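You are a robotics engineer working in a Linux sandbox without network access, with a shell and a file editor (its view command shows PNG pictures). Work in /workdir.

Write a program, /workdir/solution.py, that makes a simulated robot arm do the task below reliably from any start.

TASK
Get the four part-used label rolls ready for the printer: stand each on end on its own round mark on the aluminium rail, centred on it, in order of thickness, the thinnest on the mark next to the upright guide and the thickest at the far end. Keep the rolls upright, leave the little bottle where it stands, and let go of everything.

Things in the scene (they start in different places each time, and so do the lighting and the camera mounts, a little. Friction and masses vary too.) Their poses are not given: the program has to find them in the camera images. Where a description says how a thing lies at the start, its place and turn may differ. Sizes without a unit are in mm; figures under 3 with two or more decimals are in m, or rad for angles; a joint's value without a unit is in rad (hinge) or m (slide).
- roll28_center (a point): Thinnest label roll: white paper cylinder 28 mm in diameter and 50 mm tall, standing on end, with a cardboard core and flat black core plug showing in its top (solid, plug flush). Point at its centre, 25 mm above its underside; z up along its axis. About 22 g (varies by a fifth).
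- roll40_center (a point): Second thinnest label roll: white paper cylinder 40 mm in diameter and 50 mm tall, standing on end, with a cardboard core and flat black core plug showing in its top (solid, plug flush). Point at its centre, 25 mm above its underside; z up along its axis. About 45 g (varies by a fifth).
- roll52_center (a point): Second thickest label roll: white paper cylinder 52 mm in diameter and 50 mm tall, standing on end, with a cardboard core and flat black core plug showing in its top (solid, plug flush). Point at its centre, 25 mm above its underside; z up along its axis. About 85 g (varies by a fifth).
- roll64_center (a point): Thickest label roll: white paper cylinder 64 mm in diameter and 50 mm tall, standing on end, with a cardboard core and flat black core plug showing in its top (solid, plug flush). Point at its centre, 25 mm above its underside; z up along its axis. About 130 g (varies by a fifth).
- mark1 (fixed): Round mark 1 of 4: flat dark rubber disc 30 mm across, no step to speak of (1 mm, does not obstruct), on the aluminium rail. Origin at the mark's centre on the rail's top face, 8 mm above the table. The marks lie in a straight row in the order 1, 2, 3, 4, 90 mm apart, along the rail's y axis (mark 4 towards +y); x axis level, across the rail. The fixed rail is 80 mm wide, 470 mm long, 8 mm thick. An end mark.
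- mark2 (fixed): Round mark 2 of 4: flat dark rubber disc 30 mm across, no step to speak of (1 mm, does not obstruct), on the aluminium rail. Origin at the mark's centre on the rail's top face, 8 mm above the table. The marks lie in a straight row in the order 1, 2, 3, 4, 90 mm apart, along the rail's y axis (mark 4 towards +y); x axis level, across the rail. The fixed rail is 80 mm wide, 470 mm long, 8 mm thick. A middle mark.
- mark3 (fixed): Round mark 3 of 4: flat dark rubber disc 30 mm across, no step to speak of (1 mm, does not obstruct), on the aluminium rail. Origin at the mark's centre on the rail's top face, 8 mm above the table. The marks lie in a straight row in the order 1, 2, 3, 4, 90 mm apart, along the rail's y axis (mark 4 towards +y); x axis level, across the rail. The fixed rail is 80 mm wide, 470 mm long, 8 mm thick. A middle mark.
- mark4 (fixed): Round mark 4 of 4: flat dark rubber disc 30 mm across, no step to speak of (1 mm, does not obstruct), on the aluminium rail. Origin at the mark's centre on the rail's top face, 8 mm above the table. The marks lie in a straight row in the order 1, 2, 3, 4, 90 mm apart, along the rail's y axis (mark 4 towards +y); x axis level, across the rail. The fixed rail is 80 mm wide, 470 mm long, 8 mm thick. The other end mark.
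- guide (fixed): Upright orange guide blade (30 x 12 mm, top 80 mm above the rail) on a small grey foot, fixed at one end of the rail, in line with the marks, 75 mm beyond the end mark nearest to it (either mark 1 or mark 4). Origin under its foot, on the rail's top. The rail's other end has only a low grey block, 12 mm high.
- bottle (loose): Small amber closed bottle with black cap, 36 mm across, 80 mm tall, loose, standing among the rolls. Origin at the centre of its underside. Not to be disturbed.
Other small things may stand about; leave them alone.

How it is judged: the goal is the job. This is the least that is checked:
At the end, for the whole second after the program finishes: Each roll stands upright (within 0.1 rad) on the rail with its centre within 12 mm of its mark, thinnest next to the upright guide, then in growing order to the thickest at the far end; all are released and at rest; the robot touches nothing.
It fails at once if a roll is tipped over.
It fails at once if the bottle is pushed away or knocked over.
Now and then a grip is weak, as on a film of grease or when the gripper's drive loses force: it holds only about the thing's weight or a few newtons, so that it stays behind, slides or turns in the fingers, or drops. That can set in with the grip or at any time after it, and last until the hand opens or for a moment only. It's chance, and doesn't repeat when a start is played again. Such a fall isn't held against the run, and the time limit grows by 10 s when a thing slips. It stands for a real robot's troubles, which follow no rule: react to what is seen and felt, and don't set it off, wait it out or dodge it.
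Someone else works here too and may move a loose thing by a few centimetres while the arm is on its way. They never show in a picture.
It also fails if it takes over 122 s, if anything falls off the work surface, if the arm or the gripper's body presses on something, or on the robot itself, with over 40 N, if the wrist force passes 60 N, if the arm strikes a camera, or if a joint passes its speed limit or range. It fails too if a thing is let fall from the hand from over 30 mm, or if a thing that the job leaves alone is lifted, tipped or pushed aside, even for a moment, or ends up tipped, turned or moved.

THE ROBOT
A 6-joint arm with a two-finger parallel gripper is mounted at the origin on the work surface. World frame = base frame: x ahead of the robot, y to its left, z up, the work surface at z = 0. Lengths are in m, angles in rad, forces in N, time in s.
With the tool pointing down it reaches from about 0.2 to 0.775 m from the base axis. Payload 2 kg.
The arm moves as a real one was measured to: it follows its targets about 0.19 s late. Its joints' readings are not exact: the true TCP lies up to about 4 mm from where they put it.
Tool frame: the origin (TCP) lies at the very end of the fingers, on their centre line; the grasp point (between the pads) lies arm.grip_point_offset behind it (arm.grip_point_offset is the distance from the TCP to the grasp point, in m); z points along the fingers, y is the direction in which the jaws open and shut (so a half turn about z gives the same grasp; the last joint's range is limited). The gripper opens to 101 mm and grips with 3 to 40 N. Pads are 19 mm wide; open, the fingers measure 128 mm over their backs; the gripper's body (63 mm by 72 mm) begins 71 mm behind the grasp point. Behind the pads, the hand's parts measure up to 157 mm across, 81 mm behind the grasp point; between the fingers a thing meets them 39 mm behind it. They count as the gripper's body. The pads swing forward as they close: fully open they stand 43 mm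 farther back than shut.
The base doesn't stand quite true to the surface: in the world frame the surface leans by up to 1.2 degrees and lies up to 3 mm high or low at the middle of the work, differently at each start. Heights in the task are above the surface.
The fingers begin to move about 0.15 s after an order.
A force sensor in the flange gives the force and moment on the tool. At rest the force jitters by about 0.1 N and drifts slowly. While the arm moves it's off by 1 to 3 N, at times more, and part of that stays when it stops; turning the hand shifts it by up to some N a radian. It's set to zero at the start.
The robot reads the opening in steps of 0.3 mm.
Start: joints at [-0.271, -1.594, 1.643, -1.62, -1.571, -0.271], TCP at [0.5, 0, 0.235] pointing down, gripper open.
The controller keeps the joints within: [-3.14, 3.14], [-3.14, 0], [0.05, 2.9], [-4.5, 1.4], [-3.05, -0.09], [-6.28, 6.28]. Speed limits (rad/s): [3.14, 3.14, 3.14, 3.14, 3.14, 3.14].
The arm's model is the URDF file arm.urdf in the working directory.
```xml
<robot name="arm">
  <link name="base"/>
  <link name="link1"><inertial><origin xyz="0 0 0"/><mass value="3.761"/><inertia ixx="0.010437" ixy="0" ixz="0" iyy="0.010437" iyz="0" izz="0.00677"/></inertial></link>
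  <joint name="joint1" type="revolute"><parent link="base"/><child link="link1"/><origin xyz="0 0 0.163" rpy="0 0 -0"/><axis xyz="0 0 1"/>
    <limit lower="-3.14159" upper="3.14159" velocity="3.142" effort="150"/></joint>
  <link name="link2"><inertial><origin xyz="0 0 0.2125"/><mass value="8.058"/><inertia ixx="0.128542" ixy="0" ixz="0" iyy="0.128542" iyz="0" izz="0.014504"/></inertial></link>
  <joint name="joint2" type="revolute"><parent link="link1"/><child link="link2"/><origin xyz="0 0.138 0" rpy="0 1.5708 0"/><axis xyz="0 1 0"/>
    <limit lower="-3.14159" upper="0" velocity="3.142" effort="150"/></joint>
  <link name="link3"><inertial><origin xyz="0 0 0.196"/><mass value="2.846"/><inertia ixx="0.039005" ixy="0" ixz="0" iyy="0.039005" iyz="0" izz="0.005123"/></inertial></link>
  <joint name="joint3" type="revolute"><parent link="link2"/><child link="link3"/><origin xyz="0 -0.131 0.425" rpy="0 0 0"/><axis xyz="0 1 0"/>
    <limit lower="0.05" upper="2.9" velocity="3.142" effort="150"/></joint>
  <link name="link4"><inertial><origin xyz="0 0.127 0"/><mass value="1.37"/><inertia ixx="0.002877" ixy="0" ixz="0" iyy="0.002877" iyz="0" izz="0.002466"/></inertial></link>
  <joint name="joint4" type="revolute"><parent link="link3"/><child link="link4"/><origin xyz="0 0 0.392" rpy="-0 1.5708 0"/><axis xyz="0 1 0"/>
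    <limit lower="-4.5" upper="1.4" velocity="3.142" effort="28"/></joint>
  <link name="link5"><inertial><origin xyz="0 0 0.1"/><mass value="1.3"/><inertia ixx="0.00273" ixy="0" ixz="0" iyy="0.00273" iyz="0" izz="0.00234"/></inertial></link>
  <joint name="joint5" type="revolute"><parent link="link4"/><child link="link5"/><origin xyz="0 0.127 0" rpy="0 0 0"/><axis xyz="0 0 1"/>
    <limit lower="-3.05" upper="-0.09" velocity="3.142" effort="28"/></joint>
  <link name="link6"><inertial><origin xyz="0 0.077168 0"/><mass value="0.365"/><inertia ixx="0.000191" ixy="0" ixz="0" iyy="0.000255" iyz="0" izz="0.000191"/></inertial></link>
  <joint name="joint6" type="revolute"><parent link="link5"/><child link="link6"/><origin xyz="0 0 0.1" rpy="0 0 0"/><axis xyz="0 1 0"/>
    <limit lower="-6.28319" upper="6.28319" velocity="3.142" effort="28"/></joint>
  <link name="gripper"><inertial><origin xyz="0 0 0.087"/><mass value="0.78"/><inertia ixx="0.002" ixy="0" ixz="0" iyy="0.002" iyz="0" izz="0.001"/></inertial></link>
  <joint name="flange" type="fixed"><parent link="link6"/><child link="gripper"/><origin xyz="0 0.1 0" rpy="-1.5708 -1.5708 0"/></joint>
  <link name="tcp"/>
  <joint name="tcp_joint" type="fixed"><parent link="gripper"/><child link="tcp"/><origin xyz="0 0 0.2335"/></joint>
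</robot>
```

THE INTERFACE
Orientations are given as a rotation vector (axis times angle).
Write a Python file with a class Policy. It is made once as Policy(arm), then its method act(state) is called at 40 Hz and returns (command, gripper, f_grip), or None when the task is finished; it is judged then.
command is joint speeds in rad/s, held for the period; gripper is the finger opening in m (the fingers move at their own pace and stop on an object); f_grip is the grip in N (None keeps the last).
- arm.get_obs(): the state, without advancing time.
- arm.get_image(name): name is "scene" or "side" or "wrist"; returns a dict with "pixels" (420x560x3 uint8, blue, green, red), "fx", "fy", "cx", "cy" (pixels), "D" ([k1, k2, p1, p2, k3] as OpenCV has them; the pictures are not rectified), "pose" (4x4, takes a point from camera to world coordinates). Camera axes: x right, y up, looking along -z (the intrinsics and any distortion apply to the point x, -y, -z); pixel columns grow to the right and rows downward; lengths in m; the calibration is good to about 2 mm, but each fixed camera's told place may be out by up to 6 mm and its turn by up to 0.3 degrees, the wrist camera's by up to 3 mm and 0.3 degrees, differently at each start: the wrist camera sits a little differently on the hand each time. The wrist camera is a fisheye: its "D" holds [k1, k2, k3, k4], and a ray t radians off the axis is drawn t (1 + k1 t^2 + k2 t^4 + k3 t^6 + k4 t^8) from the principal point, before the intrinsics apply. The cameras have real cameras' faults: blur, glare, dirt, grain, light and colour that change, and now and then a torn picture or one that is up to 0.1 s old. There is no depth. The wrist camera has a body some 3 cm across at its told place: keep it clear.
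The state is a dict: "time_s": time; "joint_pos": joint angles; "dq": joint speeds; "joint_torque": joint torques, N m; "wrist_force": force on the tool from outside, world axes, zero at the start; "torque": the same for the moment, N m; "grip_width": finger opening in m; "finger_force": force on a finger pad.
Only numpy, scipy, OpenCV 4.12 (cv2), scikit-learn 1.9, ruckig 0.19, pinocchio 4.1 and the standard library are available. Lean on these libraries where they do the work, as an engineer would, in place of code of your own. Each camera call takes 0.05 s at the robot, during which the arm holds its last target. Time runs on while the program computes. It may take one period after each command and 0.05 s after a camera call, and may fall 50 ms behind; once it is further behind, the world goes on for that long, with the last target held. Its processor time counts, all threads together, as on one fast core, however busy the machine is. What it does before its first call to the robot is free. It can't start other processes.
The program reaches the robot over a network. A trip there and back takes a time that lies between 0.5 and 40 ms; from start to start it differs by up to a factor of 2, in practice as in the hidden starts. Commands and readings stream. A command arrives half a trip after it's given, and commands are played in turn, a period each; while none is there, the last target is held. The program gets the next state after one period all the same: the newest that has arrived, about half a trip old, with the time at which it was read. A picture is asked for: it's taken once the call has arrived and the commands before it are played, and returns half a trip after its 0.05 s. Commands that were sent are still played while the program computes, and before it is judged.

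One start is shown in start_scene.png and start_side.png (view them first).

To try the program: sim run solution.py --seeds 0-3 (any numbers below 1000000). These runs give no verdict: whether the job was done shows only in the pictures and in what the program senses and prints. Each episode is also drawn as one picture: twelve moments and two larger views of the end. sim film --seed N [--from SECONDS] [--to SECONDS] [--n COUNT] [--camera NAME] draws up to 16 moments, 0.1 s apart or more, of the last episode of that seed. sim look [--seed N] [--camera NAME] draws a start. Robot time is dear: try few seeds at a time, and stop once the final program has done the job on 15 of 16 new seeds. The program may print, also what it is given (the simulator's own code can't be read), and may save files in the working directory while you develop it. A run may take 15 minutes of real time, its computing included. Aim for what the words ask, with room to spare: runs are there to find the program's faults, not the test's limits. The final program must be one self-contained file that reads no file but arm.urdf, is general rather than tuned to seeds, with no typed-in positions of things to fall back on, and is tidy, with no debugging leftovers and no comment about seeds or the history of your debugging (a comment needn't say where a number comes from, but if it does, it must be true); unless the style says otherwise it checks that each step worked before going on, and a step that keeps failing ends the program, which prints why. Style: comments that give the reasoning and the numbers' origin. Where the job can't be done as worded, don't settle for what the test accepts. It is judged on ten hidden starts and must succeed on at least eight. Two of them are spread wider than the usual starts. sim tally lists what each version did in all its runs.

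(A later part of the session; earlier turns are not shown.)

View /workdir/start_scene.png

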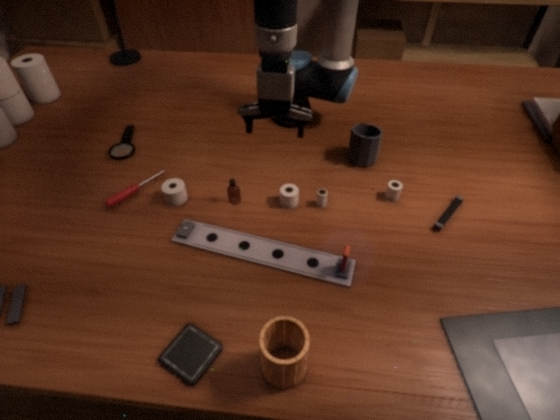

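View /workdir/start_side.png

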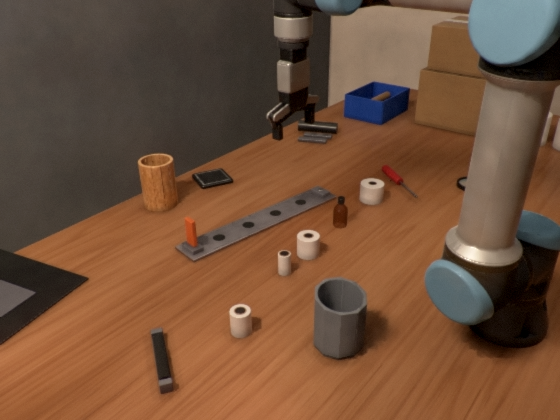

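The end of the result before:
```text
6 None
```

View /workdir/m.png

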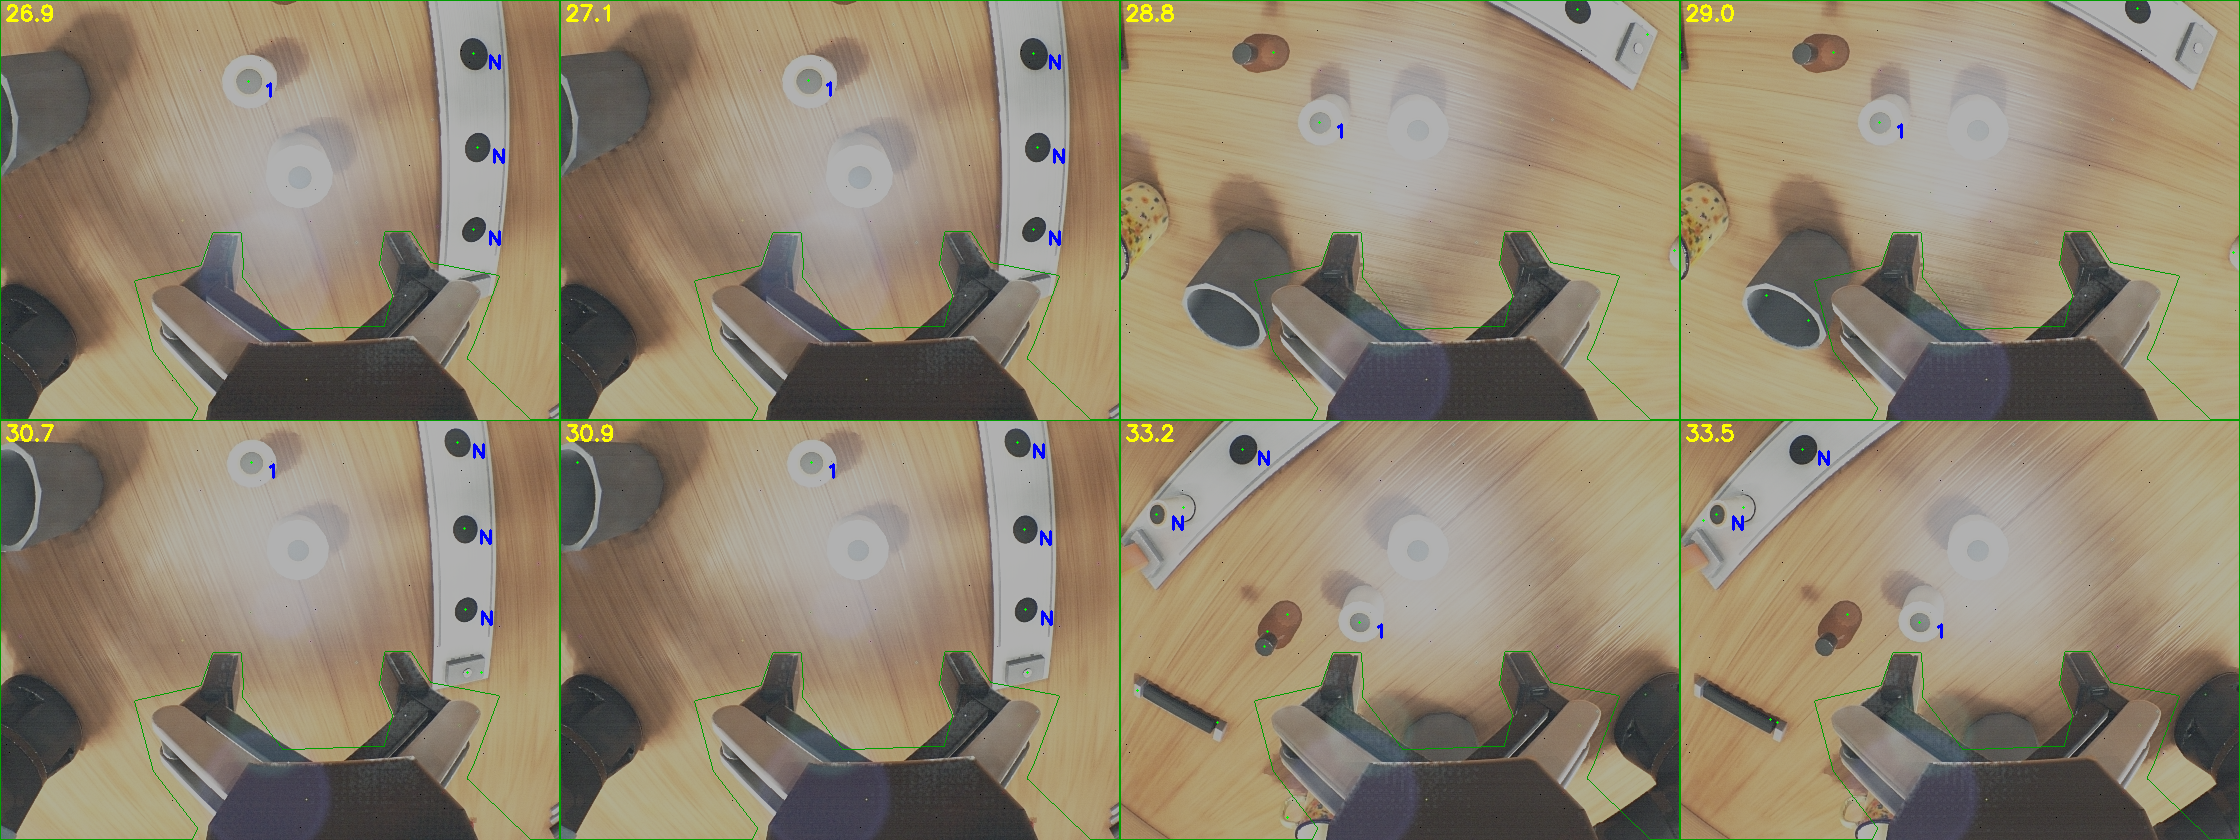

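```bash
cd /workdir; cp solution.py dev/v_prev.py; PYTHONPATH=dev python - <<'E'
from ed import *
rep("def edge_field(level, in_sight):","def edge_field(level, in_sight, faint=0.04):")
rep("Slopes under 4 % a cell are grain and count less.","Slopes under `faint` a cell count less, as grain.")
rep("np.hypot(np.abs(slope), 0.04)","np.hypot(np.abs(slope), faint)")
between("def find_circles","    score = ring_score(edges, radius / grid.step, 0.0012",'''def find_circles(view, grid, z, radius, faint=0.04):
    """Level circles of about that radius at height z: (centre, score), the clearest first."""
    picture, in_sight = view.plan(grid, z)
    edges = edge_field(log_level(picture.mean(axis=2) if faint < 0.04 else picture[..., 0]), in_sight, faint)
''')
between("def core_near","def find_rolls",'''def core_near(view, xy, z, within=0.02):
    """The core of a roll that is known to be about xy; None if it is not seen.

    Flare round the white paper can leave the core only a few per cent darker.  So small a
    patch holds little to mistake for it, and edges ten times fainter can be admitted.
    """
    for faint in (0.04, 0.004):
        for at, score in find_circles(view, Grid.around(xy, within + 0.015, 0.0006), z, CORE_RADIUS, faint):
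            if score > 0.25 and np.linalg.norm(at - xy) < within:
                return at
    return None


''')
save()
E
cat > dev/cn.py <<'E'
import sys,pickle,numpy as np,glob
sys.path.insert(0,'.')
import solution as S
from multiprocessing import Pool
im,log=pickle.load(open('data/r16084_16804.pkl','rb'))
sc=S.Scene(); V=[S.View(i,i['q'],i['w'],sc.frames) for i in im]
sc.build(V[:6],sum([S.find_rolls(v)+S.find_marks(v) for v in V[:6]],[]))
for i,v in zip(im,V):
  if 26<i['t']<34:
    print(i['t'],[(np.round((a-sc.rolls[2])*1e3,1),round(s,2)) for a,s in S.find_circles(v,S.Grid.around(sc.rolls[2],.025,.0006),.05,S.CORE_RADIUS,.004)])
def one(f):
    im,log=pickle.load(open(f,'rb'))
    sc=S.Scene(); V=[S.View(i,i['q'],i['w'],sc.frames) for i in im]
    sc.build(V[:6],sum([S.find_rolls(v)+S.find_marks(v) for v in V[:6]],[]))
    rng=np.random.default_rng(0); n=0; bad=[]
    for i,v in list(zip(im,V))[6:]:
        if i['w']<.066 and min(abs(i['w']-d) for d in S.DIAMETERS)<.003: continue
        T=sc.frames.tool(i['q']); R=[sc.standing_place(s) for s in S.find_rolls(v) if s.kind is not None or s.score>.4]
        for k in range(6):
            a=rng.uniform(0,6.28); p=T[:2,3]+rng.uniform(.016,.05)*S.heading(a)
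            if any(np.linalg.norm(p-r)<.014 for r in R): continue
            n+=1; x=S.core_near(v,p,sc.floor(p)+.05,.008)
            if x is not None: bad.append((f,i['t'],np.round(x-T[:2,3],3)))
    return n,bad
with Pool(4) as p: r=p.map(one,sorted(glob.glob('data/r*')))
print(sum(a for a,b in r),sum([b for a,b in r],[]))
E
python dev/cn.py
```

```text
26.9417 [(array([-0.3,  0.2]), 0.3)]
27.15 [(array([-0.3,  0.2]), 0.36)]
28.7833 [(array([-0. ,  0.1]), 0.27)]
29.025 [(array([-0.1,  0.1]), 0.28)]
30.7 [(array([-0.2,  0.2]), 0.28)]
30.9333 [(array([-0.2,  0.2]), 0.29)]
33.2 [(array([-0.1,  0. ]), 0.33)]
33.4667 [(array([-0.1, -0. ]), 0.33)]
1697 [('data/r14330_13017.pkl', 39.2167, array([ 0.015, -0.02 ])), ('data/r14330_13017.pkl', 51.5917, array([ 0.019, -0.023])), ('data/r14330_43803.pkl', 23.4667, array([0.002, 0.017])), ('data/r14330_65231.pkl', 25.1833, array([-0.017,  0.018])), ('data/r14330_65231.pkl', 25.1833, array([-0.017,  0.018])), ('data/r14419_22036.pkl', 11.3667, array([0.021, 0.004])), ('data/r14419_22036.pkl', 12.675, array([0.021, 0.004])), ('data/r14419_22036.pkl', 38.85, array([0.022, 0.022])), ('data/r14419_63895.pkl', 20.0833, array([0.009, 0.019])), ('data/r14419_63895.pkl', 34.9083, array([-0.006,  0.022])), ('data/r14482_14038.pkl', 70.0833, array([-0.003, -0.037])), ('data/r14482_14038.pkl', 71.9333, array([ 0.025, -0.006])), ('data/r14491_45684.pkl', 25.8417, array([-0.012,  0.019])), ('data/r14502_22353.pkl', 39.2167, array([0.02 , 0.019])), ('data/r14502_22353.pkl', 61.7583, array([0.031, 0.002])), ('data/r15500_56290.pkl', 13.7667, array([-0.013, -0.033])), ('data/r15500_56290.pkl', 62.1167, array([-0.02 , -0.006])), ('data/r16084_16804.pkl', 33.2, array([ 0.022, -0.021]))]
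```

```bash
cd /workdir; PYTHONPATH=dev python - <<'E'
from ed import *
rep("log_level(picture.mean(axis=2) if faint < 0.04 else picture[..., 0]), in_sight, faint)","log_level(picture.mean(axis=2)), in_sight, faint)")
rep("if score > 0.25 and np.linalg.norm(at - xy) < within","if score > 0.22 and np.linalg.norm(at - xy) < within")
between("            # From close by, a mark on the aluminium","            same = [roll",'''            # The held roll's core, being higher, would seem to stand some way behind the hand.
            if self._is_mark(view, s.ray) or held is not None and distance(held, xy) < 0.045:
                continue
''')
rep('''        self._update_bottle(view)
        return''','''        if sought in unseen:  # perhaps only faint, in flare
            top = self.floor(self.rolls[sought]) + ROLL_HEIGHT
            if view.colour_at(np.r_[self.rolls[sought], top]) is not None:
                xy = core_near(view, self.rolls[sought], top, within=0.006)
                if xy is not None and not self._is_mark(view, view.ray_to(xy, top)):
                    self.rolls[sought] = xy
                    unseen.remove(sought)

        self._update_bottle(view)
        return''')
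rep("    def _update_bottle(",'''    def _is_mark(self, view, ray):
        """Does the ray meet a mark's centre?  A mark on aluminium looks like a core in paper."""
        misses = np.linalg.norm(self.along_rail(MARKS_ALONG) - view.hit(ray, MARK_TOP), axis=1)
        return misses.min() < 0.001 + 0.01 * np.linalg.norm(ray)  # the ray's length is the range

    def _update_bottle(''')
rep('''        self.script = self._run()''','''        # Rolls that glare hid from close by, though another view found them unmoved.  The
        # hand goes down for these by their known place, and by feel.
        self.dazzling = set()
        self.script = self._run()''')
between("        nearby = [(","            yield from robot.travel(pose)\n            if (yield from self._see",'''        nearby = [(*(xy - 0.03 * heading(bearing + turn)), z, bearing + turn)
                  for turn, z in ((0, 0.25), (1, 0.18), (-1, 0.18))]
        for pose in nearby + sorted(SURVEY, key=lambda p: np.linalg.norm(p[:2] - xy)):
''')
rep("    def _inspect(self",'''    def _find_again(self, roll):
        """Locate a roll that was not seen where it should be, and note if it is there after all."""
        expected = self.scene.rolls[roll]
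        yield from self._locate(roll)
        if np.linalg.norm(self.scene.rolls[roll] - expected) < 0.003:
            self._say("hard to see from close by, but it has not moved", roll)
            self.dazzling.add(roll)

    def _inspect(self''')
rep('''            yield from self._locate(roll)
            if self._in_line(roll, 0.008, min(gap, ROOM) - 0.005):
                break
''','''            if not (yield from self._see(roll)) and roll not in self.dazzling:
                yield from self._find_again(roll)
            elif self._in_line(roll, 0.008, min(gap, ROOM) - 0.005):
                break
''')
between("            if touched or not (yield from self._see(roll))","        return True\n\n    def _in_line",'''            if not touched and not (yield from self._see(roll)) and roll not in self.dazzling:
                yield from self._find_again(roll)
                return False
            if touched or not self._in_line(roll, 0.004, 0.002):
                self._say("touched something" if touched else "it or a neighbour has moved", roll)
                self.dazzling.discard(roll)
                yield from self._locate(roll)
                return False
''')
rep('''            if (yield from self._reach(roll, tries[roll])):
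''','''            if (yield from self._reach(roll, tries[roll])):
                self.dazzling.discard(roll)
''')
between("        _, offset = yield from self._core_in_hand","        start = robot.aim",'''        if abs(robot.state["grip_width"] - d) > SQUEEZE / 2:
            self._say(f"not gripped: the jaws are at {robot.state['grip_width'] * 1000:.1f} mm", roll)
            yield from robot.jaws(d + 2 * JAW_GAP)
            return
        _, offset = yield from self._core_in_hand(below + ROLL_HEIGHT)
        in_sight = offset is not None
        if not in_sight:
            offset = np.zeros(2)  # the hand was aimed at its middle

''')
rep('''        if sunk(now) > 0.004:
            self._say("slips at''','''        if in_sight and sunk(now) > 0.004:
            self._say("slips at''')
rep('''        if sunk(now) > 0.004:
            self._say(f"has sunk''','''        if now is not None and sunk(now) > 0.004:
            self._say(f"has sunk''')
rep('''so each mm shows as about half a mm of sideways shift."""''','''so each mm shows as about half a mm of sideways shift.
            If it is not seen, the worst is assumed."""''')
save()
E
python dev/cn.py | cut -c1-150; python dev/ev.py; awk 'length>108' solution.py; sed -n '/def _locate/,$p' solution.py
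```

```text
26.9417 [(array([-0.2,  0.2]), 0.3)]
27.15 [(array([-0.3,  0.2]), 0.36)]
28.7833 [(array([0. , 0.1]), 0.27)]
29.025 [(array([-0. ,  0.1]), 0.28)]
30.7 [(array([-0.2,  0.2]), 0.28)]
30.9333 [(array([-0.2,  0.2]), 0.29)]
33.2 [(array([-0.1, -0. ]), 0.33)]
33.4667 [(array([-0.1, -0.1]), 0.34)]
1698 [('data/r14330_13017.pkl', 39.2167, array([ 0.015, -0.02 ])), ('data/r14330_13017.pkl', 47.2167, array([ 0.008, -0.02 ])), ('data/r14330_13017.pk
data/r14330_13017.pkl n 47 miss 1 false 7 wrong 0 t 0.177 in-hand spread 0.29
data/r14330_15794.pkl n 45 miss 0 false 8 wrong 1 t 0.172 in-hand spread 0.44
data/r14330_43803.pkl n 44 miss 0 false 5 wrong 0 t 0.163 in-hand spread 0.22
data/r14330_65231.pkl n 46 miss 0 false 2 wrong 2 t 0.165 in-hand spread 0.29
data/r14419_19481.pkl n 38 miss 0 false 2 wrong 1 t 0.157 in-hand spread 0.13
data/r14419_22036.pkl n 47 miss 0 false 3 wrong 0 t 0.171 in-hand spread 0.11
data/r14419_54105.pkl n 46 miss 0 false 6 wrong 0 t 0.166 in-hand spread 0.27
data/r14419_63895.pkl n 69 miss 0 false 5 wrong 4 t 0.172 in-hand spread 0.09
data/r14482_14038.pkl n 58 miss 0 false 11 wrong 1 t 0.175 in-hand spread 0.31
data/r14491_45684.pkl n 42 miss 0 false 4 wrong 5 t 0.163 in-hand spread 0.31
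data/r14493_64041.pkl n 22 miss 0 false 2 wrong 0 t 0.159 in-hand spread 0.00
data/r14502_22353.pkl n 47 miss 0 false 4 wrong 1 t 0.170 in-hand spread 0.43
data/r15500_44416.pkl n 62 miss 2 false 13 wrong 3 t 0.175 in-hand spread 0.14
data/r15500_56290.pkl n 60 miss 0 false 5 wrong 1 t 0.173 in-hand spread 0.23
data/r16084_16804.pkl n 51 miss 17 false 2 wrong 0 t 0.145 in-hand spread 0.22
    def _locate(self, roll):
        """Get a fresh sight of a standing roll: from here, from around it, then from afar."""
        robot = self.robot
        yield from robot.move_to_height(max(robot.aim[2], TRAVEL_HEIGHT), 0.25)
        if (yield from self._see(roll)):
            return
        xy = self.scene.rolls[roll]
        bearing = np.arctan2(xy[1], xy[0])
        nearby = [(*(xy - 0.03 * heading(bearing + turn)), z, bearing + turn)
                  for turn, z in ((0, 0.25), (1, 0.18), (-1, 0.18))]
        for pose in nearby + sorted(SURVEY, key=lambda p: np.linalg.norm(p[:2] - xy)):
            yield from robot.travel(pose)
            if (yield from self._see(roll)):
                return
        raise Failure(f"the {DIAMETERS[roll] * 1000:.0f} mm roll is nowhere seen standing on end")

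    def _find_again(self, roll):
        """Locate a roll that was not seen where it should be, and note if it is there after all."""
        expected = self.scene.rolls[roll]
        yield from self._locate(roll)
        if np.linalg.norm(self.scene.rolls[roll] - expected) < 0.003:
            self._say("hard to see from close by, but it has not moved", roll)
            self.dazzling.add(roll)

    def _inspect(self):
        """Look at the whole row again: a roll may have been moved since it was set."""
        scene = self.scene
        across = min((scene.rail[2] + k * np.pi / 2 for k in (-3, -1, 1, 3)), key=abs)
        yield from self.robot.travel((*(scene.rail[:2] - 0.03 * heading(across)), 0.15, across))
        seen = scene.update((yield from self.robot.look()))
        for roll in set(range(4)) - seen:
            yield from self._locate(roll)

    def _reach(self, roll, attempt):
        """Bring the open jaws down round a roll; False, with the hand raised, if that failed.

        The hand looks from above, again just over the roll and again when it is down,
        because the roll or a neighbour may be moved at any time.
        """
        robot, scene = self.robot, self.scene
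        d = DIAMETERS[roll]
        opening = robot.opening = d + 2 * JAW_GAP
        liked = scene.best_yaw(roll, scene.mark(roll), robot.aim[3])[0]
        # Later attempts come from other sides, where the glare falls differently.
        liked += (0, 0, 0.8, -0.8, 1.6)[attempt - 1]
        for _ in range(4):
            xy = scene.rolls[roll]
            yaw, gap = scene.best_yaw(roll, xy, liked)
            yield from robot.travel((*xy, TRAVEL_HEIGHT, yaw))
            if not (yield from self._see(roll)) and roll not in self.dazzling:
                yield from self._find_again(roll)
            elif self._in_line(roll, 0.008, min(gap, ROOM) - 0.005):
                break
            liked = yaw
        else:
            self._say("could not line the hand up", roll)
            return False
        if min(gap, self._mark_gap(roll)) < MIN_GAP:
            self._say("no room for the hand, or its mark is not free", roll)
            return False

        floor = scene.floor(scene.rolls[roll])
        # First with the open fingertips just above the roll, then down beside it.
        for z, speed in ((floor + ROLL_HEIGHT + 0.012 - swing_back(opening), 0.15),
                         (floor + TIP_HEIGHT - swing_back(d), 0.05)):
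            touched = yield from robot.lower((*scene.rolls[roll], z, yaw), speed, 6.0)
            if not touched and not (yield from self._see(roll)) and roll not in self.dazzling:
                yield from self._find_again(roll)
                return False
            if touched or not self._in_line(roll, 0.004, 0.002):
                self._say("touched something" if touched else "it or a neighbour has moved", roll)
                self.dazzling.discard(roll)
                yield from self._locate(roll)
                return False
        return True

    def _in_line(self, roll, tolerance, gap):
        """Is the hand over the roll, with that gap to the neighbours all the way down?"""
        scene, pose = self.scene, self.robot.aim
        xy = scene.rolls[roll]
        return (np.linalg.norm(xy - pose[:2]) < tolerance
                and scene.hand_gap(scene.obstacles(roll), xy, pose[3], self.robot.opening,
                                   scene.floor(xy) + TIP_HEIGHT) >= gap)

    def _core_in_hand(self, top):
        """Look for the held roll's core with its top assumed at that height above the TCP.

        Returns the view, and the core's offset from the TCP in hand axes, or None.
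        """
        view = yield from self.robot.look()
        pose = self.robot.pose
        xy = core_near(view, pose[:2], pose[2] + top)
        return view, None if xy is None else turned(xy - pose[:2], -pose[3])

    def _lost(self, roll):
        """Have the jaws closed past the roll's width?"""
        return self.robot.state["grip_width"] < DIAMETERS[roll] - SQUEEZE / 2

    def _transfer(self, roll):
        """Grip the roll between the jaws and set it on its mark, or else leave it
        where it slipped.  Ends with the hand empty."""
        robot, scene = self.robot, self.scene
        d = DIAMETERS[roll]
        lost = partial(self._lost, roll)

        def sunk(now):
            """How far the roll has sunk in the pads.  The camera looks at it about 30 degrees
            off the vertical, so each mm shows as about half a mm of sideways shift.
            If it is not seen, the worst is assumed."""
            return ROLL_HEIGHT - TIP_HEIGHT if now is None else 2 * np.linalg.norm(now - offset)

        yield from robot.jaws(d - SQUEEZE)
        floor = scene.floor(scene.rolls[roll])
        below = floor - robot.aim[2]  # the roll's underside relative to the TCP
        if abs(robot.state["grip_width"] - d) > SQUEEZE / 2:
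            self._say(f"not gripped: the jaws are at {robot.state['grip_width'] * 1000:.1f} mm", roll)
            yield from robot.jaws(d + 2 * JAW_GAP)
            return
        _, offset = yield from self._core_in_hand(below + ROLL_HEIGHT)
        in_sight = offset is not None
        if not in_sight:
            offset = np.zeros(2)  # the hand was aimed at its middle

        start = robot.aim[[0, 1, 3]]
        yaw = scene.best_yaw(roll, scene.mark(roll), start[2])[0]
        goal = np.r_[scene.mark(roll) - turned(offset, yaw), yaw]
        path, height = scene.carry_path(roll, start, goal)

        # Check the grip just off the floor, where a roll that stays behind comes to no harm.
        yield from robot.move_to_height(floor + 0.012 - below, 0.1)
        _, now = yield from self._core_in_hand(below + ROLL_HEIGHT)
        if in_sight and sunk(now) > 0.004:
            self._say("slips at the lift; gripping it again", roll)
            yield from self._set_down(roll, floor - below, 0.012)
            return

        poses = np.c_[path[:, :2], np.full(len(path), height - below), path[:, 2]]
        arrived = ((yield from robot.move_to_height(height - below, 0.15, lost))
                   and (yield from robot.follow(poses, CARRY_SPEED, 0.6, lost)))
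        scene.rolls[roll] = robot.pose[:2] + turned(offset, robot.pose[3])
        if arrived:
            view, now = yield from self._core_in_hand(below + ROLL_HEIGHT)
            scene.update(view, held=roll)
        if not arrived or lost():
            self._say("slipped out of the hand", roll)
            yield from robot.settle()
            return
        if now is not None and sunk(now) > 0.004:
            self._say(f"has sunk about {sunk(now) * 1000:.0f} mm in the hand", roll)
        if self._mark_gap(roll) < 0:
            self._say("something has been moved onto its mark; taking it back", roll)
            yield from robot.follow(poses[::-1], CARRY_SPEED, 0.6, lost)
            scene.rolls[roll] = robot.pose[:2] + turned(offset, robot.pose[3])
            yield from self._set_down(roll, floor - below, sunk(None))
            return
        yield from self._set_down(roll, MARK_TOP - below, sunk(now))

    def _set_down(self, roll, z, sunk):
        """Lower the roll until it is felt to land, due at TCP height z, and open the jaws."""
        robot, lost = self.robot, partial(self._lost, roll)
        pose = robot.aim
        # Heights are good to about 4 mm.  The last part is slow, as the arm stops 0.2 s late.
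        pose[2] = min(pose[2], z + sunk + 0.006)
        if not (yield from robot.lower(pose, 0.08, 6.0, lost)):
            pose[2] = z - 0.006  # the fingertips are then still 9 mm above the floor
            if not (yield from robot.lower(pose, 0.008, 3.0, lost)):
                self._say("no landing felt; a weak grip lets it slide up in the pads", roll)
        yield from robot.jaws(DIAMETERS[roll] + 2 * JAW_GAP)
```

```bash
cd /workdir; cp solution.py dev/blind.py; cat >> dev/blind.py <<'E'

_P=Policy
class Policy(_P):
    def _see(s,roll):
        if roll==0 and s.robot.aim[2]<.2 and s.scene.off_rail(s.scene.rolls[0])>0:
            yield from s.robot.look(); return False
        return (yield from super()._see(roll))
    def _core_in_hand(s,top):
        v,o=yield from super()._core_in_hand(top)
        return v,(None if s.robot.state['grip_width']<.033 else o)
E
sim run solution.py --seeds 200; sim run dev/blind.py --seeds 201
```

```text
seed 200: ran (77.59 s, 4.45 s of it while the program computed)
  peaks (forces smoothed over 0.04 s; joint_speed as a share of its limit): {'wrist_N': 9.2, 'joint_speed': 0.59}
  printed:
    [ 25.3 s] 28 mm roll: stands 0.4 mm off its mark
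    [ 34.2 s] 52 mm roll: has sunk about 6 mm in the hand
    [ 38.3 s] 52 mm roll: stands 0.4 mm off its mark
    [ 51.2 s] 40 mm roll: stands 0.6 mm off its mark
    [ 58.5 s] 64 mm roll: slips at the lift; gripping it again
    [ 61.8 s] 64 mm roll: stands 366.4 mm off its mark
    [ 74.5 s] 64 mm roll: stands 0.3 mm off its mark
    [ 76.1 s] done; the rolls are seen 0.3, 0.7, 0.7, 0.6 mm off their marks
seed 200 drawn, picture: /workdir/pics/film_51_200.png
1 run
seed 201: ran (73.49 s, 4.45 s of it while the program computed)
  peaks (forces smoothed over 0.04 s; joint_speed as a share of its limit): {'wrist_N': 8.47, 'joint_speed': 0.58}
  printed:
    [ 22.9 s] 52 mm roll: stands 0.4 mm off its mark
    [ 35.8 s] 40 mm roll: stands 0.3 mm off its mark
    [ 48.9 s] 64 mm roll: stands 0.5 mm off its mark
    [ 52.4 s] 28 mm roll: hard to see from close by, but it has not moved
    [ 70.0 s] 28 mm roll: stands 0.2 mm off its mark
    [ 72.0 s] done; the rolls are seen 0.3, 0.4, 0.1, 0.9 mm off their marks
seed 201 drawn, picture: /workdir/pics/film_52_201.png
1 run
```

```bash
cd /workdir; sim film --seed 200 --from 57.2 --to 58.6 --n 8 --camera wrist | tee o.txt; cp $(grep -o '/workdir.*png' o.txt) m2.png; md5sum solution.py; (sim run solution.py --seeds 300-307; sim run solution.py --seeds 308-315) > final.txt; grep -vE "stands [01]\.|printed|drawn" final.txt; python - <<'E'
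import re,cv2,numpy as np
P=re.findall(r'picture: (\S+)',open('final.txt').read())
I=[cv2.resize(cv2.imread(p)[675:],(800,300)) for p in P]
for i,p in zip(I,P): cv2.putText(i,p[-7:-4],(5,40),0,.8,(0,255,255),2)
cv2.imwrite('m.png',np.vstack([np.hstack(I[k:k+2]) for k in range(0,8,2)]));cv2.imwrite('m3.png',np.vstack([np.hstack(I[k:k+2]) for k in range(8,16,2)]))
E
```

View /workdir/m2.png

View /workdir/m.png

View /workdir/m3.png

```text
picture: /workdir/pics/part_2_200.png
701b315abf26ba987a675e2f7ae0aeb5  solution.py
seed 300: ran (77.93 s, 4.94 s of it while the program computed)
  peaks (forces smoothed over 0.04 s; joint_speed as a share of its limit): {'wrist_N': 7.21, 'joint_speed': 0.47}; upsets: ['roll28 was moved 15 mm at 11.4 s']
    [ 57.4 s] 40 mm roll: slips at the lift; gripping it again
    [ 59.9 s] 40 mm roll: no landing felt; a weak grip lets it slide up in the pads
    [ 61.8 s] 40 mm roll: stands 395.8 mm off its mark
    [ 76.5 s] done; the rolls are seen 0.4, 0.7, 1.0, 1.1 mm off their marks
seed 301: ran (67.28 s, 4.65 s of it while the program computed)
  peaks (forces smoothed over 0.04 s; joint_speed as a share of its limit): {'wrist_N': 9.36, 'joint_speed': 0.57}; upsets: ['roll28 was moved 23 mm at 18.3 s']
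    [ 65.8 s] done; the rolls are seen 0.7, 0.3, 0.4, 0.2 mm off their marks
seed 302: ran (68.35 s, 4.15 s of it while the program computed)
  peaks (forces smoothed over 0.04 s; joint_speed as a share of its limit): {'wrist_N': 7.84, 'joint_speed': 0.51}; upsets: ['roll28 was moved 35 mm at 11.2 s']
    [ 66.9 s] done; the rolls are seen 0.3, 0.2, 0.5, 0.5 mm off their marks
seed 303: ran (81.28 s, 5.2 s of it while the program computed)
  peaks (forces smoothed over 0.04 s; joint_speed as a share of its limit): {'wrist_N': 8.42, 'joint_speed': 0.51}
    [ 63.5 s] 40 mm roll: no landing felt; a weak grip lets it slide up in the pads
    [ 79.8 s] done; the rolls are seen 0.5, 0.7, 0.2, 0.5 mm off their marks
seed 304: ran (68.9 s, 4.62 s of it while the program computed)
  peaks (forces smoothed over 0.04 s; joint_speed as a share of its limit): {'wrist_N': 9.25, 'joint_speed': 0.55}
    [ 67.4 s] done; the rolls are seen 0.5, 0.6, 0.5, 0.6 mm off their marks
seed 305: ran (77.62 s, 4.42 s of it while the program computed)
  peaks (forces smoothed over 0.04 s; joint_speed as a share of its limit): {'wrist_N': 5.92, 'joint_speed': 0.57}; upsets: ['roll28 was moved 32 mm at 1.4 s']
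    [ 56.8 s] 28 mm roll: slips at the lift; gripping it again
    [ 59.4 s] 28 mm roll: no landing felt; a weak grip lets it slide up in the pads
    [ 61.2 s] 28 mm roll: stands 449.4 mm off its mark
    [ 76.2 s] done; the rolls are seen 0.6, 0.3, 0.4, 0.4 mm off their marks
seed 306: ran (69.48 s, 4.31 s of it while the program computed)
  peaks (forces smoothed over 0.04 s; joint_speed as a share of its limit): {'wrist_N': 9.12, 'joint_speed': 0.58}; upsets: ['roll28 was moved 31 mm at 1.2 s']
    [ 68.0 s] done; the rolls are seen 0.4, 0.7, 0.6, 0.6 mm off their marks
seed 307: ran (77.8 s, 4.72 s of it while the program computed)
  peaks (forces smoothed over 0.04 s; joint_speed as a share of its limit): {'wrist_N': 9.09, 'joint_speed': 0.43}
    [ 29.8 s] 64 mm roll: slips at the lift; gripping it again
    [ 32.4 s] 64 mm roll: no landing felt; a weak grip lets it slide up in the pads
    [ 34.3 s] 64 mm roll: stands 276.2 mm off its mark
    [ 56.3 s] 40 mm roll: has sunk about 9 mm in the hand
    [ 76.3 s] done; the rolls are seen 1.0, 0.8, 0.5, 0.9 mm off their marks
8 run
seed 308: ran (80.03 s, 5.05 s of it while the program computed)
  peaks (forces smoothed over 0.04 s; joint_speed as a share of its limit): {'wrist_N': 8.08, 'joint_speed': 0.48}; upsets: ['roll28 was moved 21 mm at 13.1 s']
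    [ 36.1 s] 28 mm roll: has sunk about 6 mm in the hand
    [ 60.0 s] 52 mm roll: slips at the lift; gripping it again
    [ 62.5 s] 52 mm roll: no landing felt; a weak grip lets it slide up in the pads
    [ 64.4 s] 52 mm roll: stands 320.9 mm off its mark
    [ 78.6 s] done; the rolls are seen 0.4, 0.3, 0.5, 0.3 mm off their marks
seed 309: ran (68.58 s, 4.47 s of it while the program computed)
  peaks (forces smoothed over 0.04 s; joint_speed as a share of its limit): {'wrist_N': 6.17, 'joint_speed': 0.5}
    [ 63.4 s] 52 mm roll: no landing felt; a weak grip lets it slide up in the pads
    [ 67.1 s] done; the rolls are seen 1.0, 0.3, 0.7, 0.2 mm off their marks
seed 310: ran (68.5 s, 4.47 s of it while the program computed)
  peaks (forces smoothed over 0.04 s; joint_speed as a share of its limit): {'wrist_N': 8.44, 'joint_speed': 0.52}
    [ 67.0 s] done; the rolls are seen 0.5, 0.2, 0.3, 0.5 mm off their marks
seed 311: ran (70.33 s, 4.45 s of it while the program computed)
  peaks (forces smoothed over 0.04 s; joint_speed as a share of its limit): {'wrist_N': 6.02, 'joint_speed': 0.55}
    [ 36.5 s] 28 mm roll: no landing felt; a weak grip lets it slide up in the pads
    [ 63.0 s] 52 mm roll: has sunk about 5 mm in the hand
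    [ 68.9 s] done; the rolls are seen 0.3, 0.1, 0.2, 0.0 mm off their marks
seed 312: ran (78.12 s, 5.0 s of it while the program computed)
  peaks (forces smoothed over 0.04 s; joint_speed as a share of its limit): {'wrist_N': 7.63, 'joint_speed': 0.54}; upsets: ['roll28 was moved 31 mm at 11.8 s']
    [ 44.4 s] 64 mm roll: slips at the lift; gripping it again
    [ 46.9 s] 64 mm roll: no landing felt; a weak grip lets it slide up in the pads
    [ 48.9 s] 64 mm roll: stands 358.2 mm off its mark
    [ 76.6 s] done; the rolls are seen 0.7, 0.6, 0.5, 0.3 mm off their marks
seed 313: ran (69.92 s, 4.37 s of it while the program computed)
  peaks (forces smoothed over 0.04 s; joint_speed as a share of its limit): {'wrist_N': 6.9, 'joint_speed': 0.57}; upsets: ['roll28 was moved 16 mm at 0.9 s']
    [ 33.7 s] 52 mm roll: has sunk about 4 mm in the hand
    [ 68.4 s] done; the rolls are seen 0.2, 0.5, 0.4, 0.9 mm off their marks
seed 314: ran (82.65 s, 5.92 s of it while the program computed)
  peaks (forces smoothed over 0.04 s; joint_speed as a share of its limit): {'wrist_N': 7.73, 'joint_speed': 0.59}; upsets: ['roll28 was moved 18 mm at 21.3 s']
    [ 59.1 s] 28 mm roll: no landing felt; a weak grip lets it slide up in the pads
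    [ 64.6 s] 64 mm roll: hard to see from close by, but it has not moved
    [ 81.2 s] done; the rolls are seen 0.3, 0.7, 0.6, 0.4 mm off their marks
seed 315: ran (69.57 s, 4.42 s of it while the program computed)
  peaks (forces smoothed over 0.04 s; joint_speed as a share of its limit): {'wrist_N': 6.41, 'joint_speed': 0.5}
    [ 36.5 s] 40 mm roll: no landing felt; a weak grip lets it slide up in the pads
    [ 68.1 s] done; the rolls are seen 0.5, 0.2, 0.2, 0.5 mm off their marks
8 run
```

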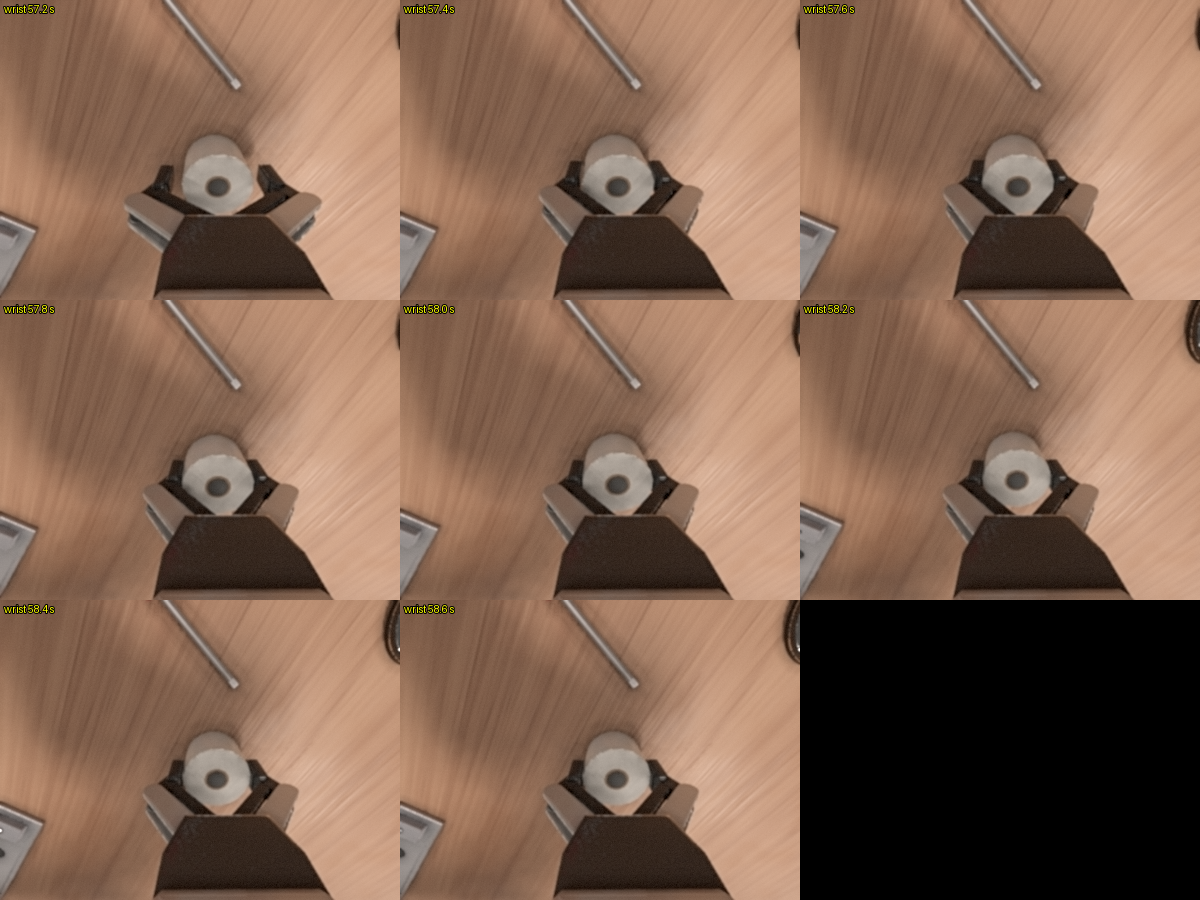

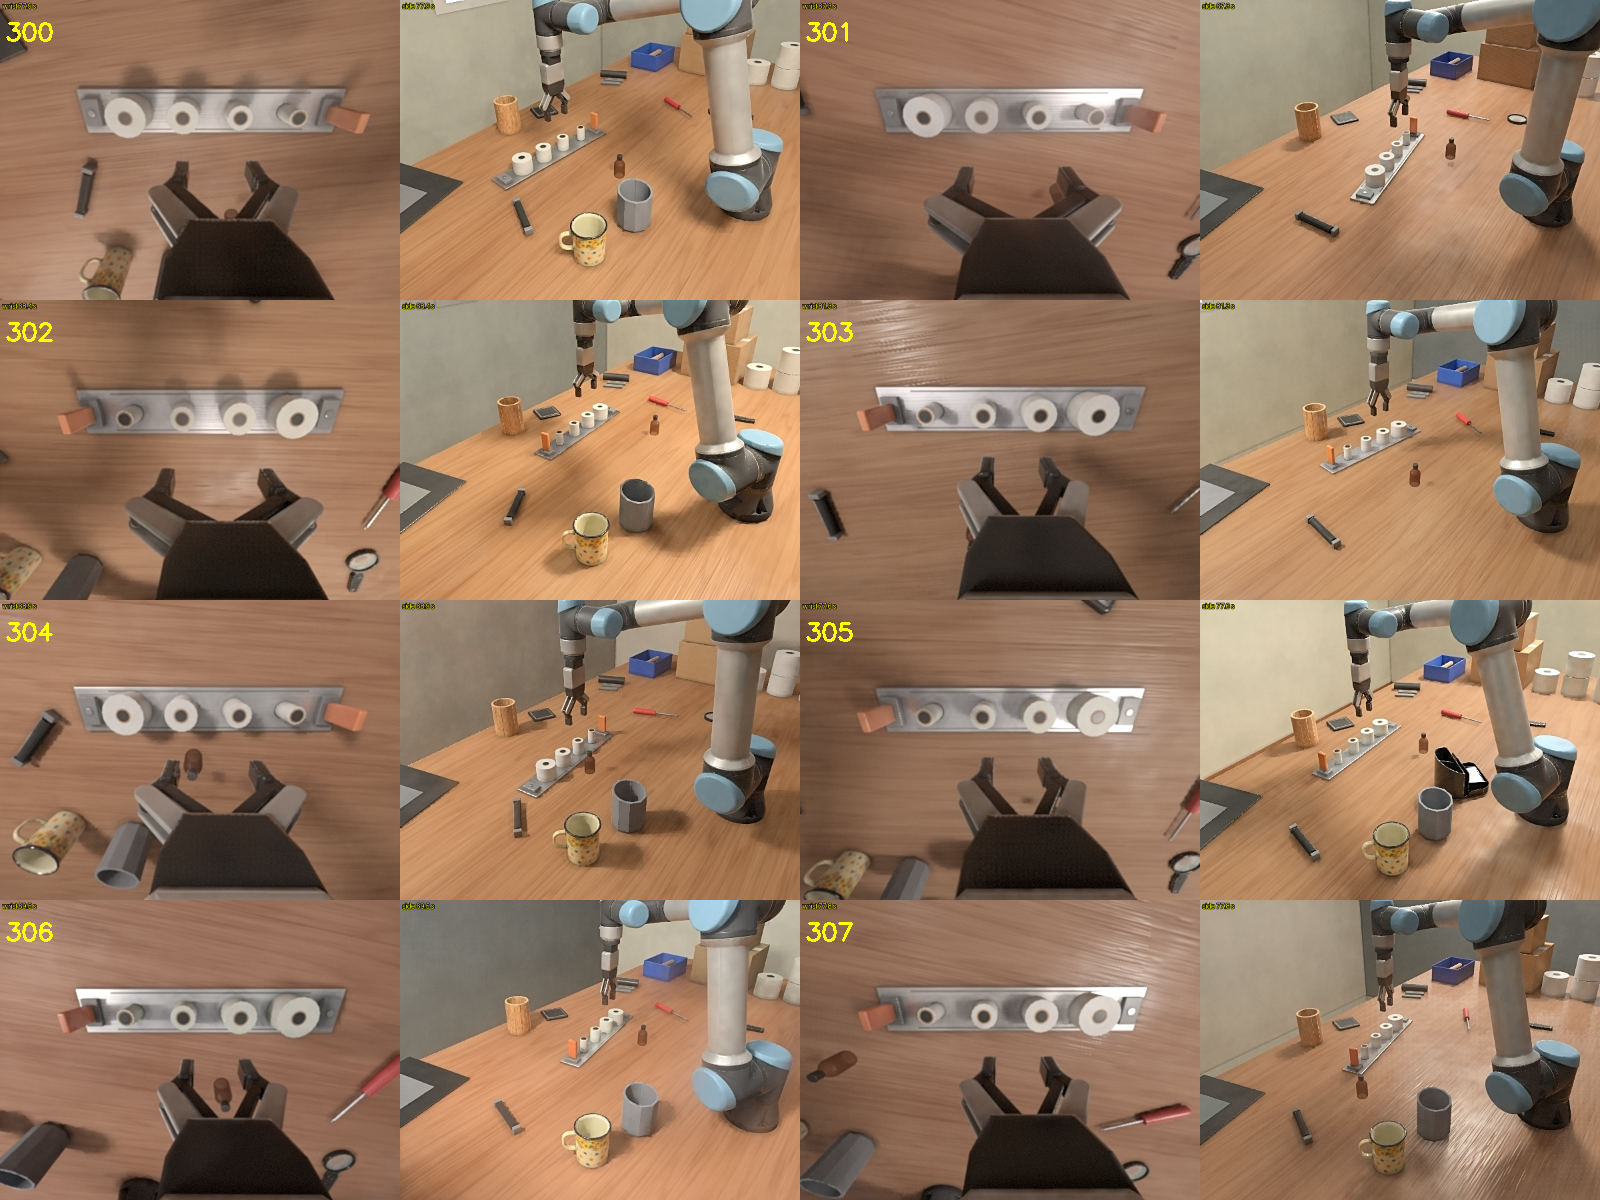

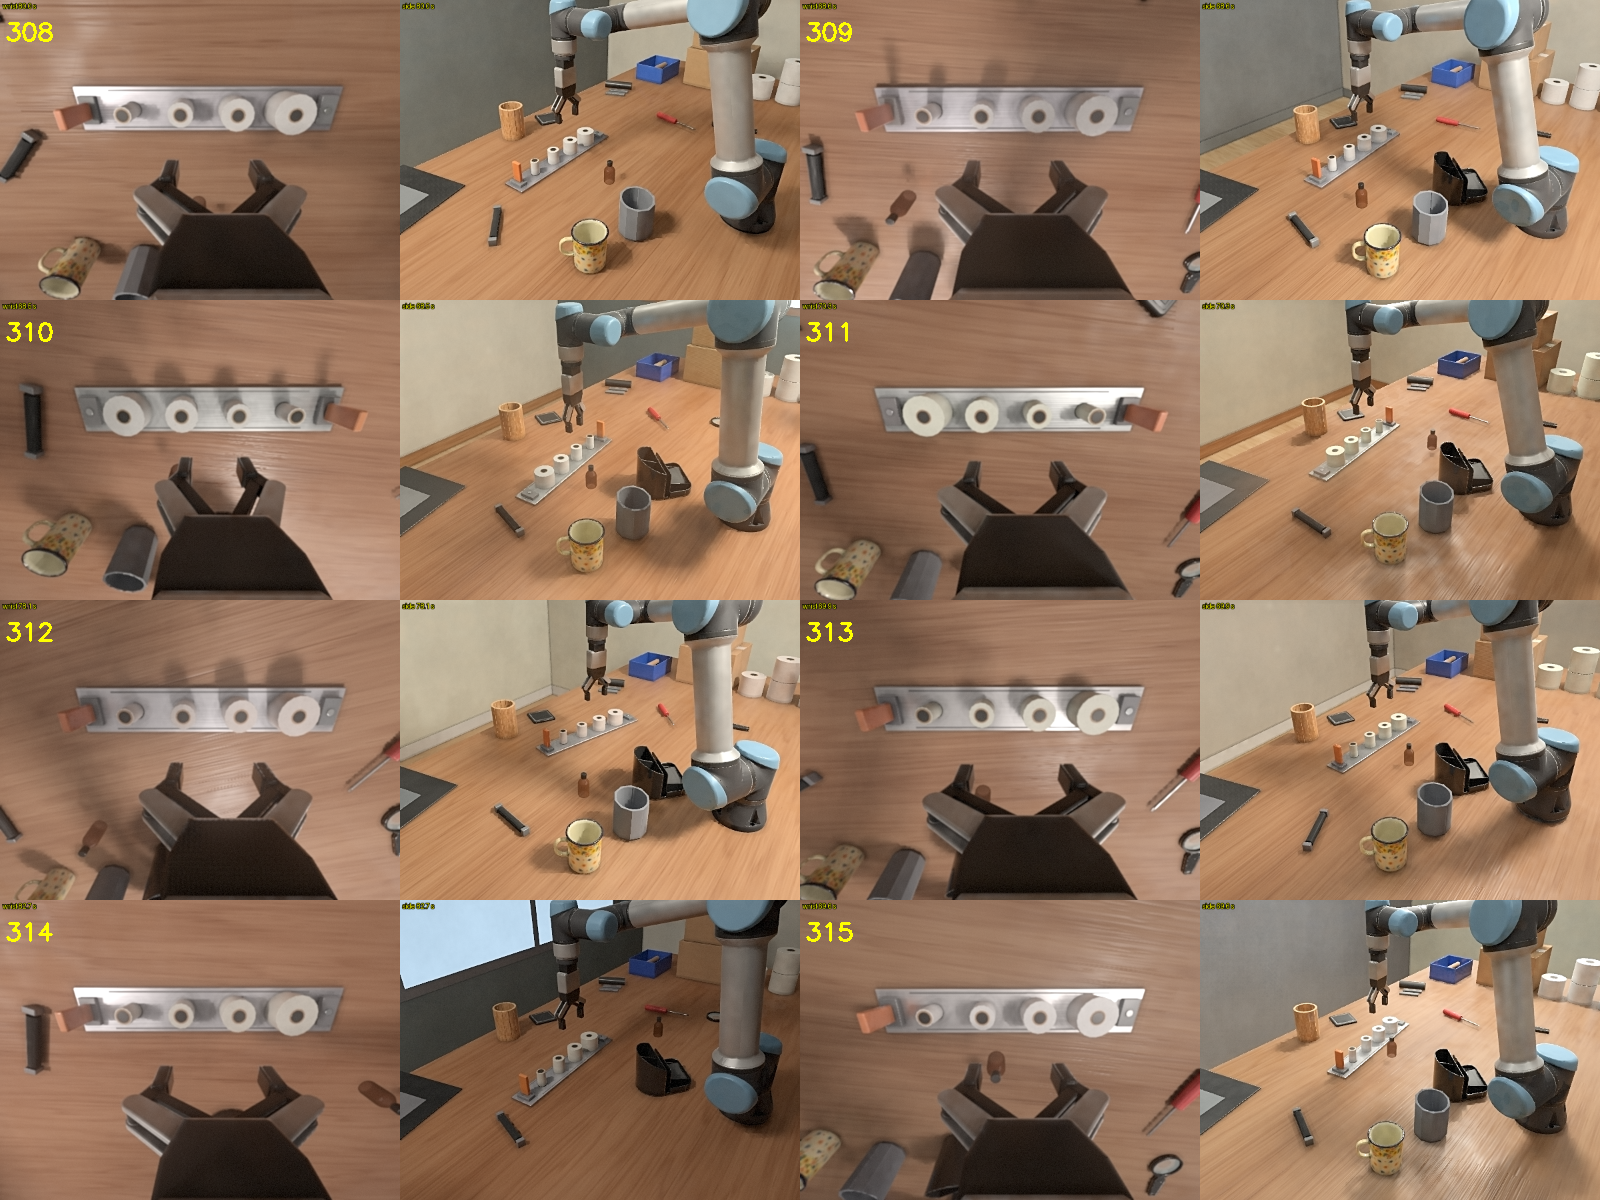

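```bash
cd /workdir; md5sum solution.py; grep -niE "seed|debug|pickle|open\(|todo" solution.py; wc -l solution.py; sim tally | tail -20; sed -n '/^seed 303: ran/,/^seed 304/p' final.txt
```

```text
701b315abf26ba987a675e2f7ae0aeb5  solution.py
1171 solution.py
version 1, dev/collect.py: 1 runs, on seeds 1; peak wrist force 1 N, highest fall 0 mm, largest shift of a thing to be left alone 0 mm
version 2, dev/collect.py: 6 runs, on seeds 2-7; peak wrist force 1 N, highest fall 0 mm, largest shift of a thing to be left alone 0 mm
version 3, dev/rec.py: 2 runs, on seeds 1-2; peak wrist force 12 N, highest fall 0 mm, largest shift of a thing to be left alone 0 mm
version 4, dev/rec.py: 12 runs, on seeds 1-12; peak wrist force 13 N, highest fall 0 mm, largest shift of a thing to be left alone 0 mm
version 5, dev/drop.py: 2 runs, on seeds 5,11; peak wrist force 30 N, highest fall 34 mm, largest shift of a thing to be left alone 0 mm
version 6, solution.py: 8 runs, on seeds 100-107; peak wrist force 21 N, highest fall 0 mm, largest shift of a thing to be left alone 0 mm
version 7, dev/rec.py: 2 runs, on seeds 100,104; peak wrist force 21 N, highest fall 0 mm, largest shift of a thing to be left alone 0 mm
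version 8, solution.py: 16 runs, on seeds 200-215; peak wrist force 10 N, highest fall 0 mm, largest shift of a thing to be left alone 0 mm
version 9, dev/rec.py: 1 runs, on seeds 200; peak wrist force 9 N, highest fall 0 mm, largest shift of a thing to be left alone 0 mm
version 10, solution.py as it stands: 17 runs, on seeds 200,300-315; peak wrist force 9 N, highest fall 0 mm, largest shift of a thing to be left alone 0 mm
version 11, dev/blind.py: 1 runs, on seeds 201; peak wrist force 8 N, highest fall 0 mm, largest shift of a thing to be left alone 0 mm
seed 303: ran (81.28 s, 5.2 s of it while the program computed)
  peaks (forces smoothed over 0.04 s; joint_speed as a share of its limit): {'wrist_N': 8.42, 'joint_speed': 0.51}
  printed:
    [ 23.7 s] 52 mm roll: stands 0.2 mm off its mark
    [ 36.8 s] 64 mm roll: stands 0.2 mm off its mark
    [ 50.3 s] 28 mm roll: stands 0.4 mm off its mark
    [ 63.5 s] 40 mm roll: no landing felt; a weak grip lets it slide up in the pads
    [ 65.3 s] 40 mm roll: stands 0.6 mm off its mark
    [ 77.8 s] 28 mm roll: stands 0.2 mm off its mark
    [ 79.8 s] done; the rolls are seen 0.5, 0.7, 0.2, 0.5 mm off their marks
seed 304: ran (68.9 s, 4.62 s of it while the program computed)
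```

```bash
cd /workdir; sim film --seed 303 --from 56 --to 72 --n 16 --camera wrist | tee o.txt; cp $(grep -o '/workdir.*png' o.txt) m2.png
```

View /workdir/m2.png

```text
picture: /workdir/pics/part_3_303.png
```

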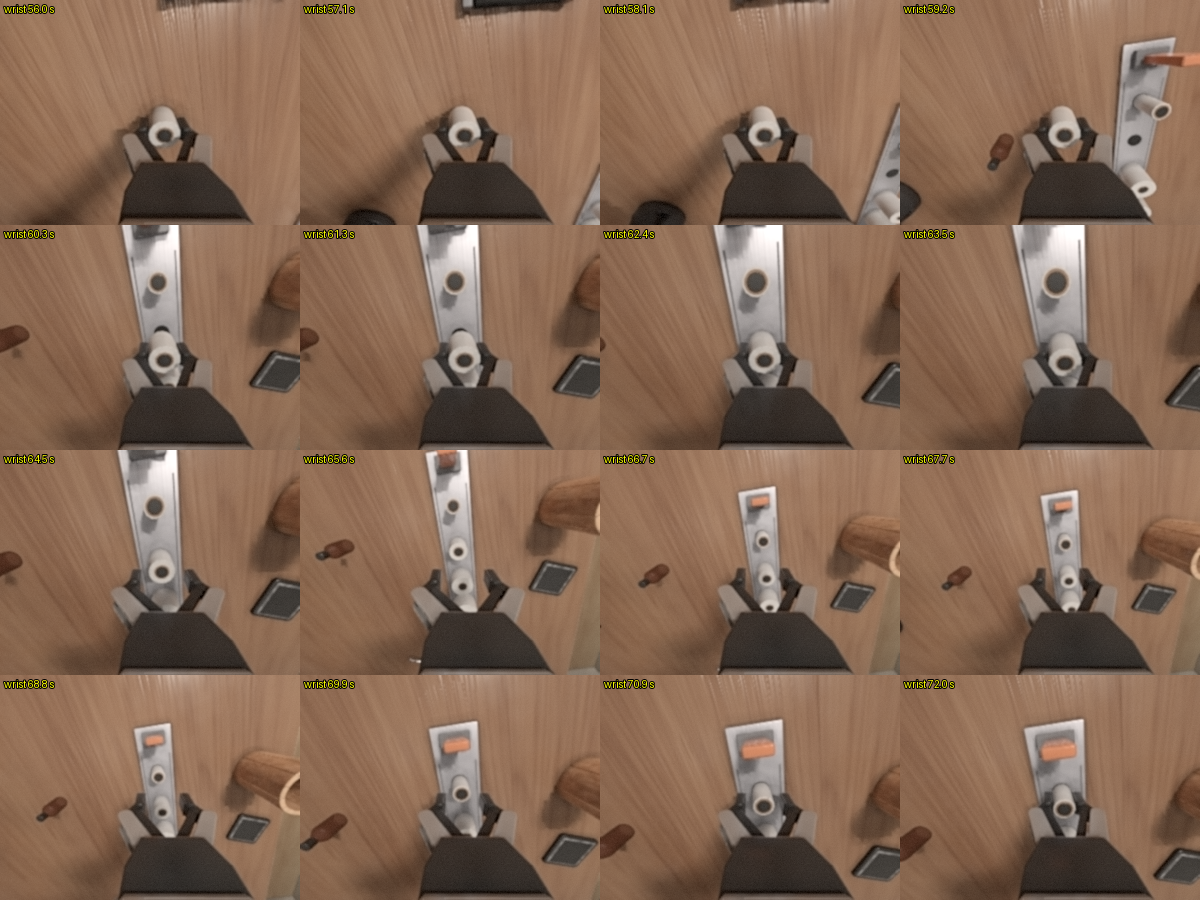

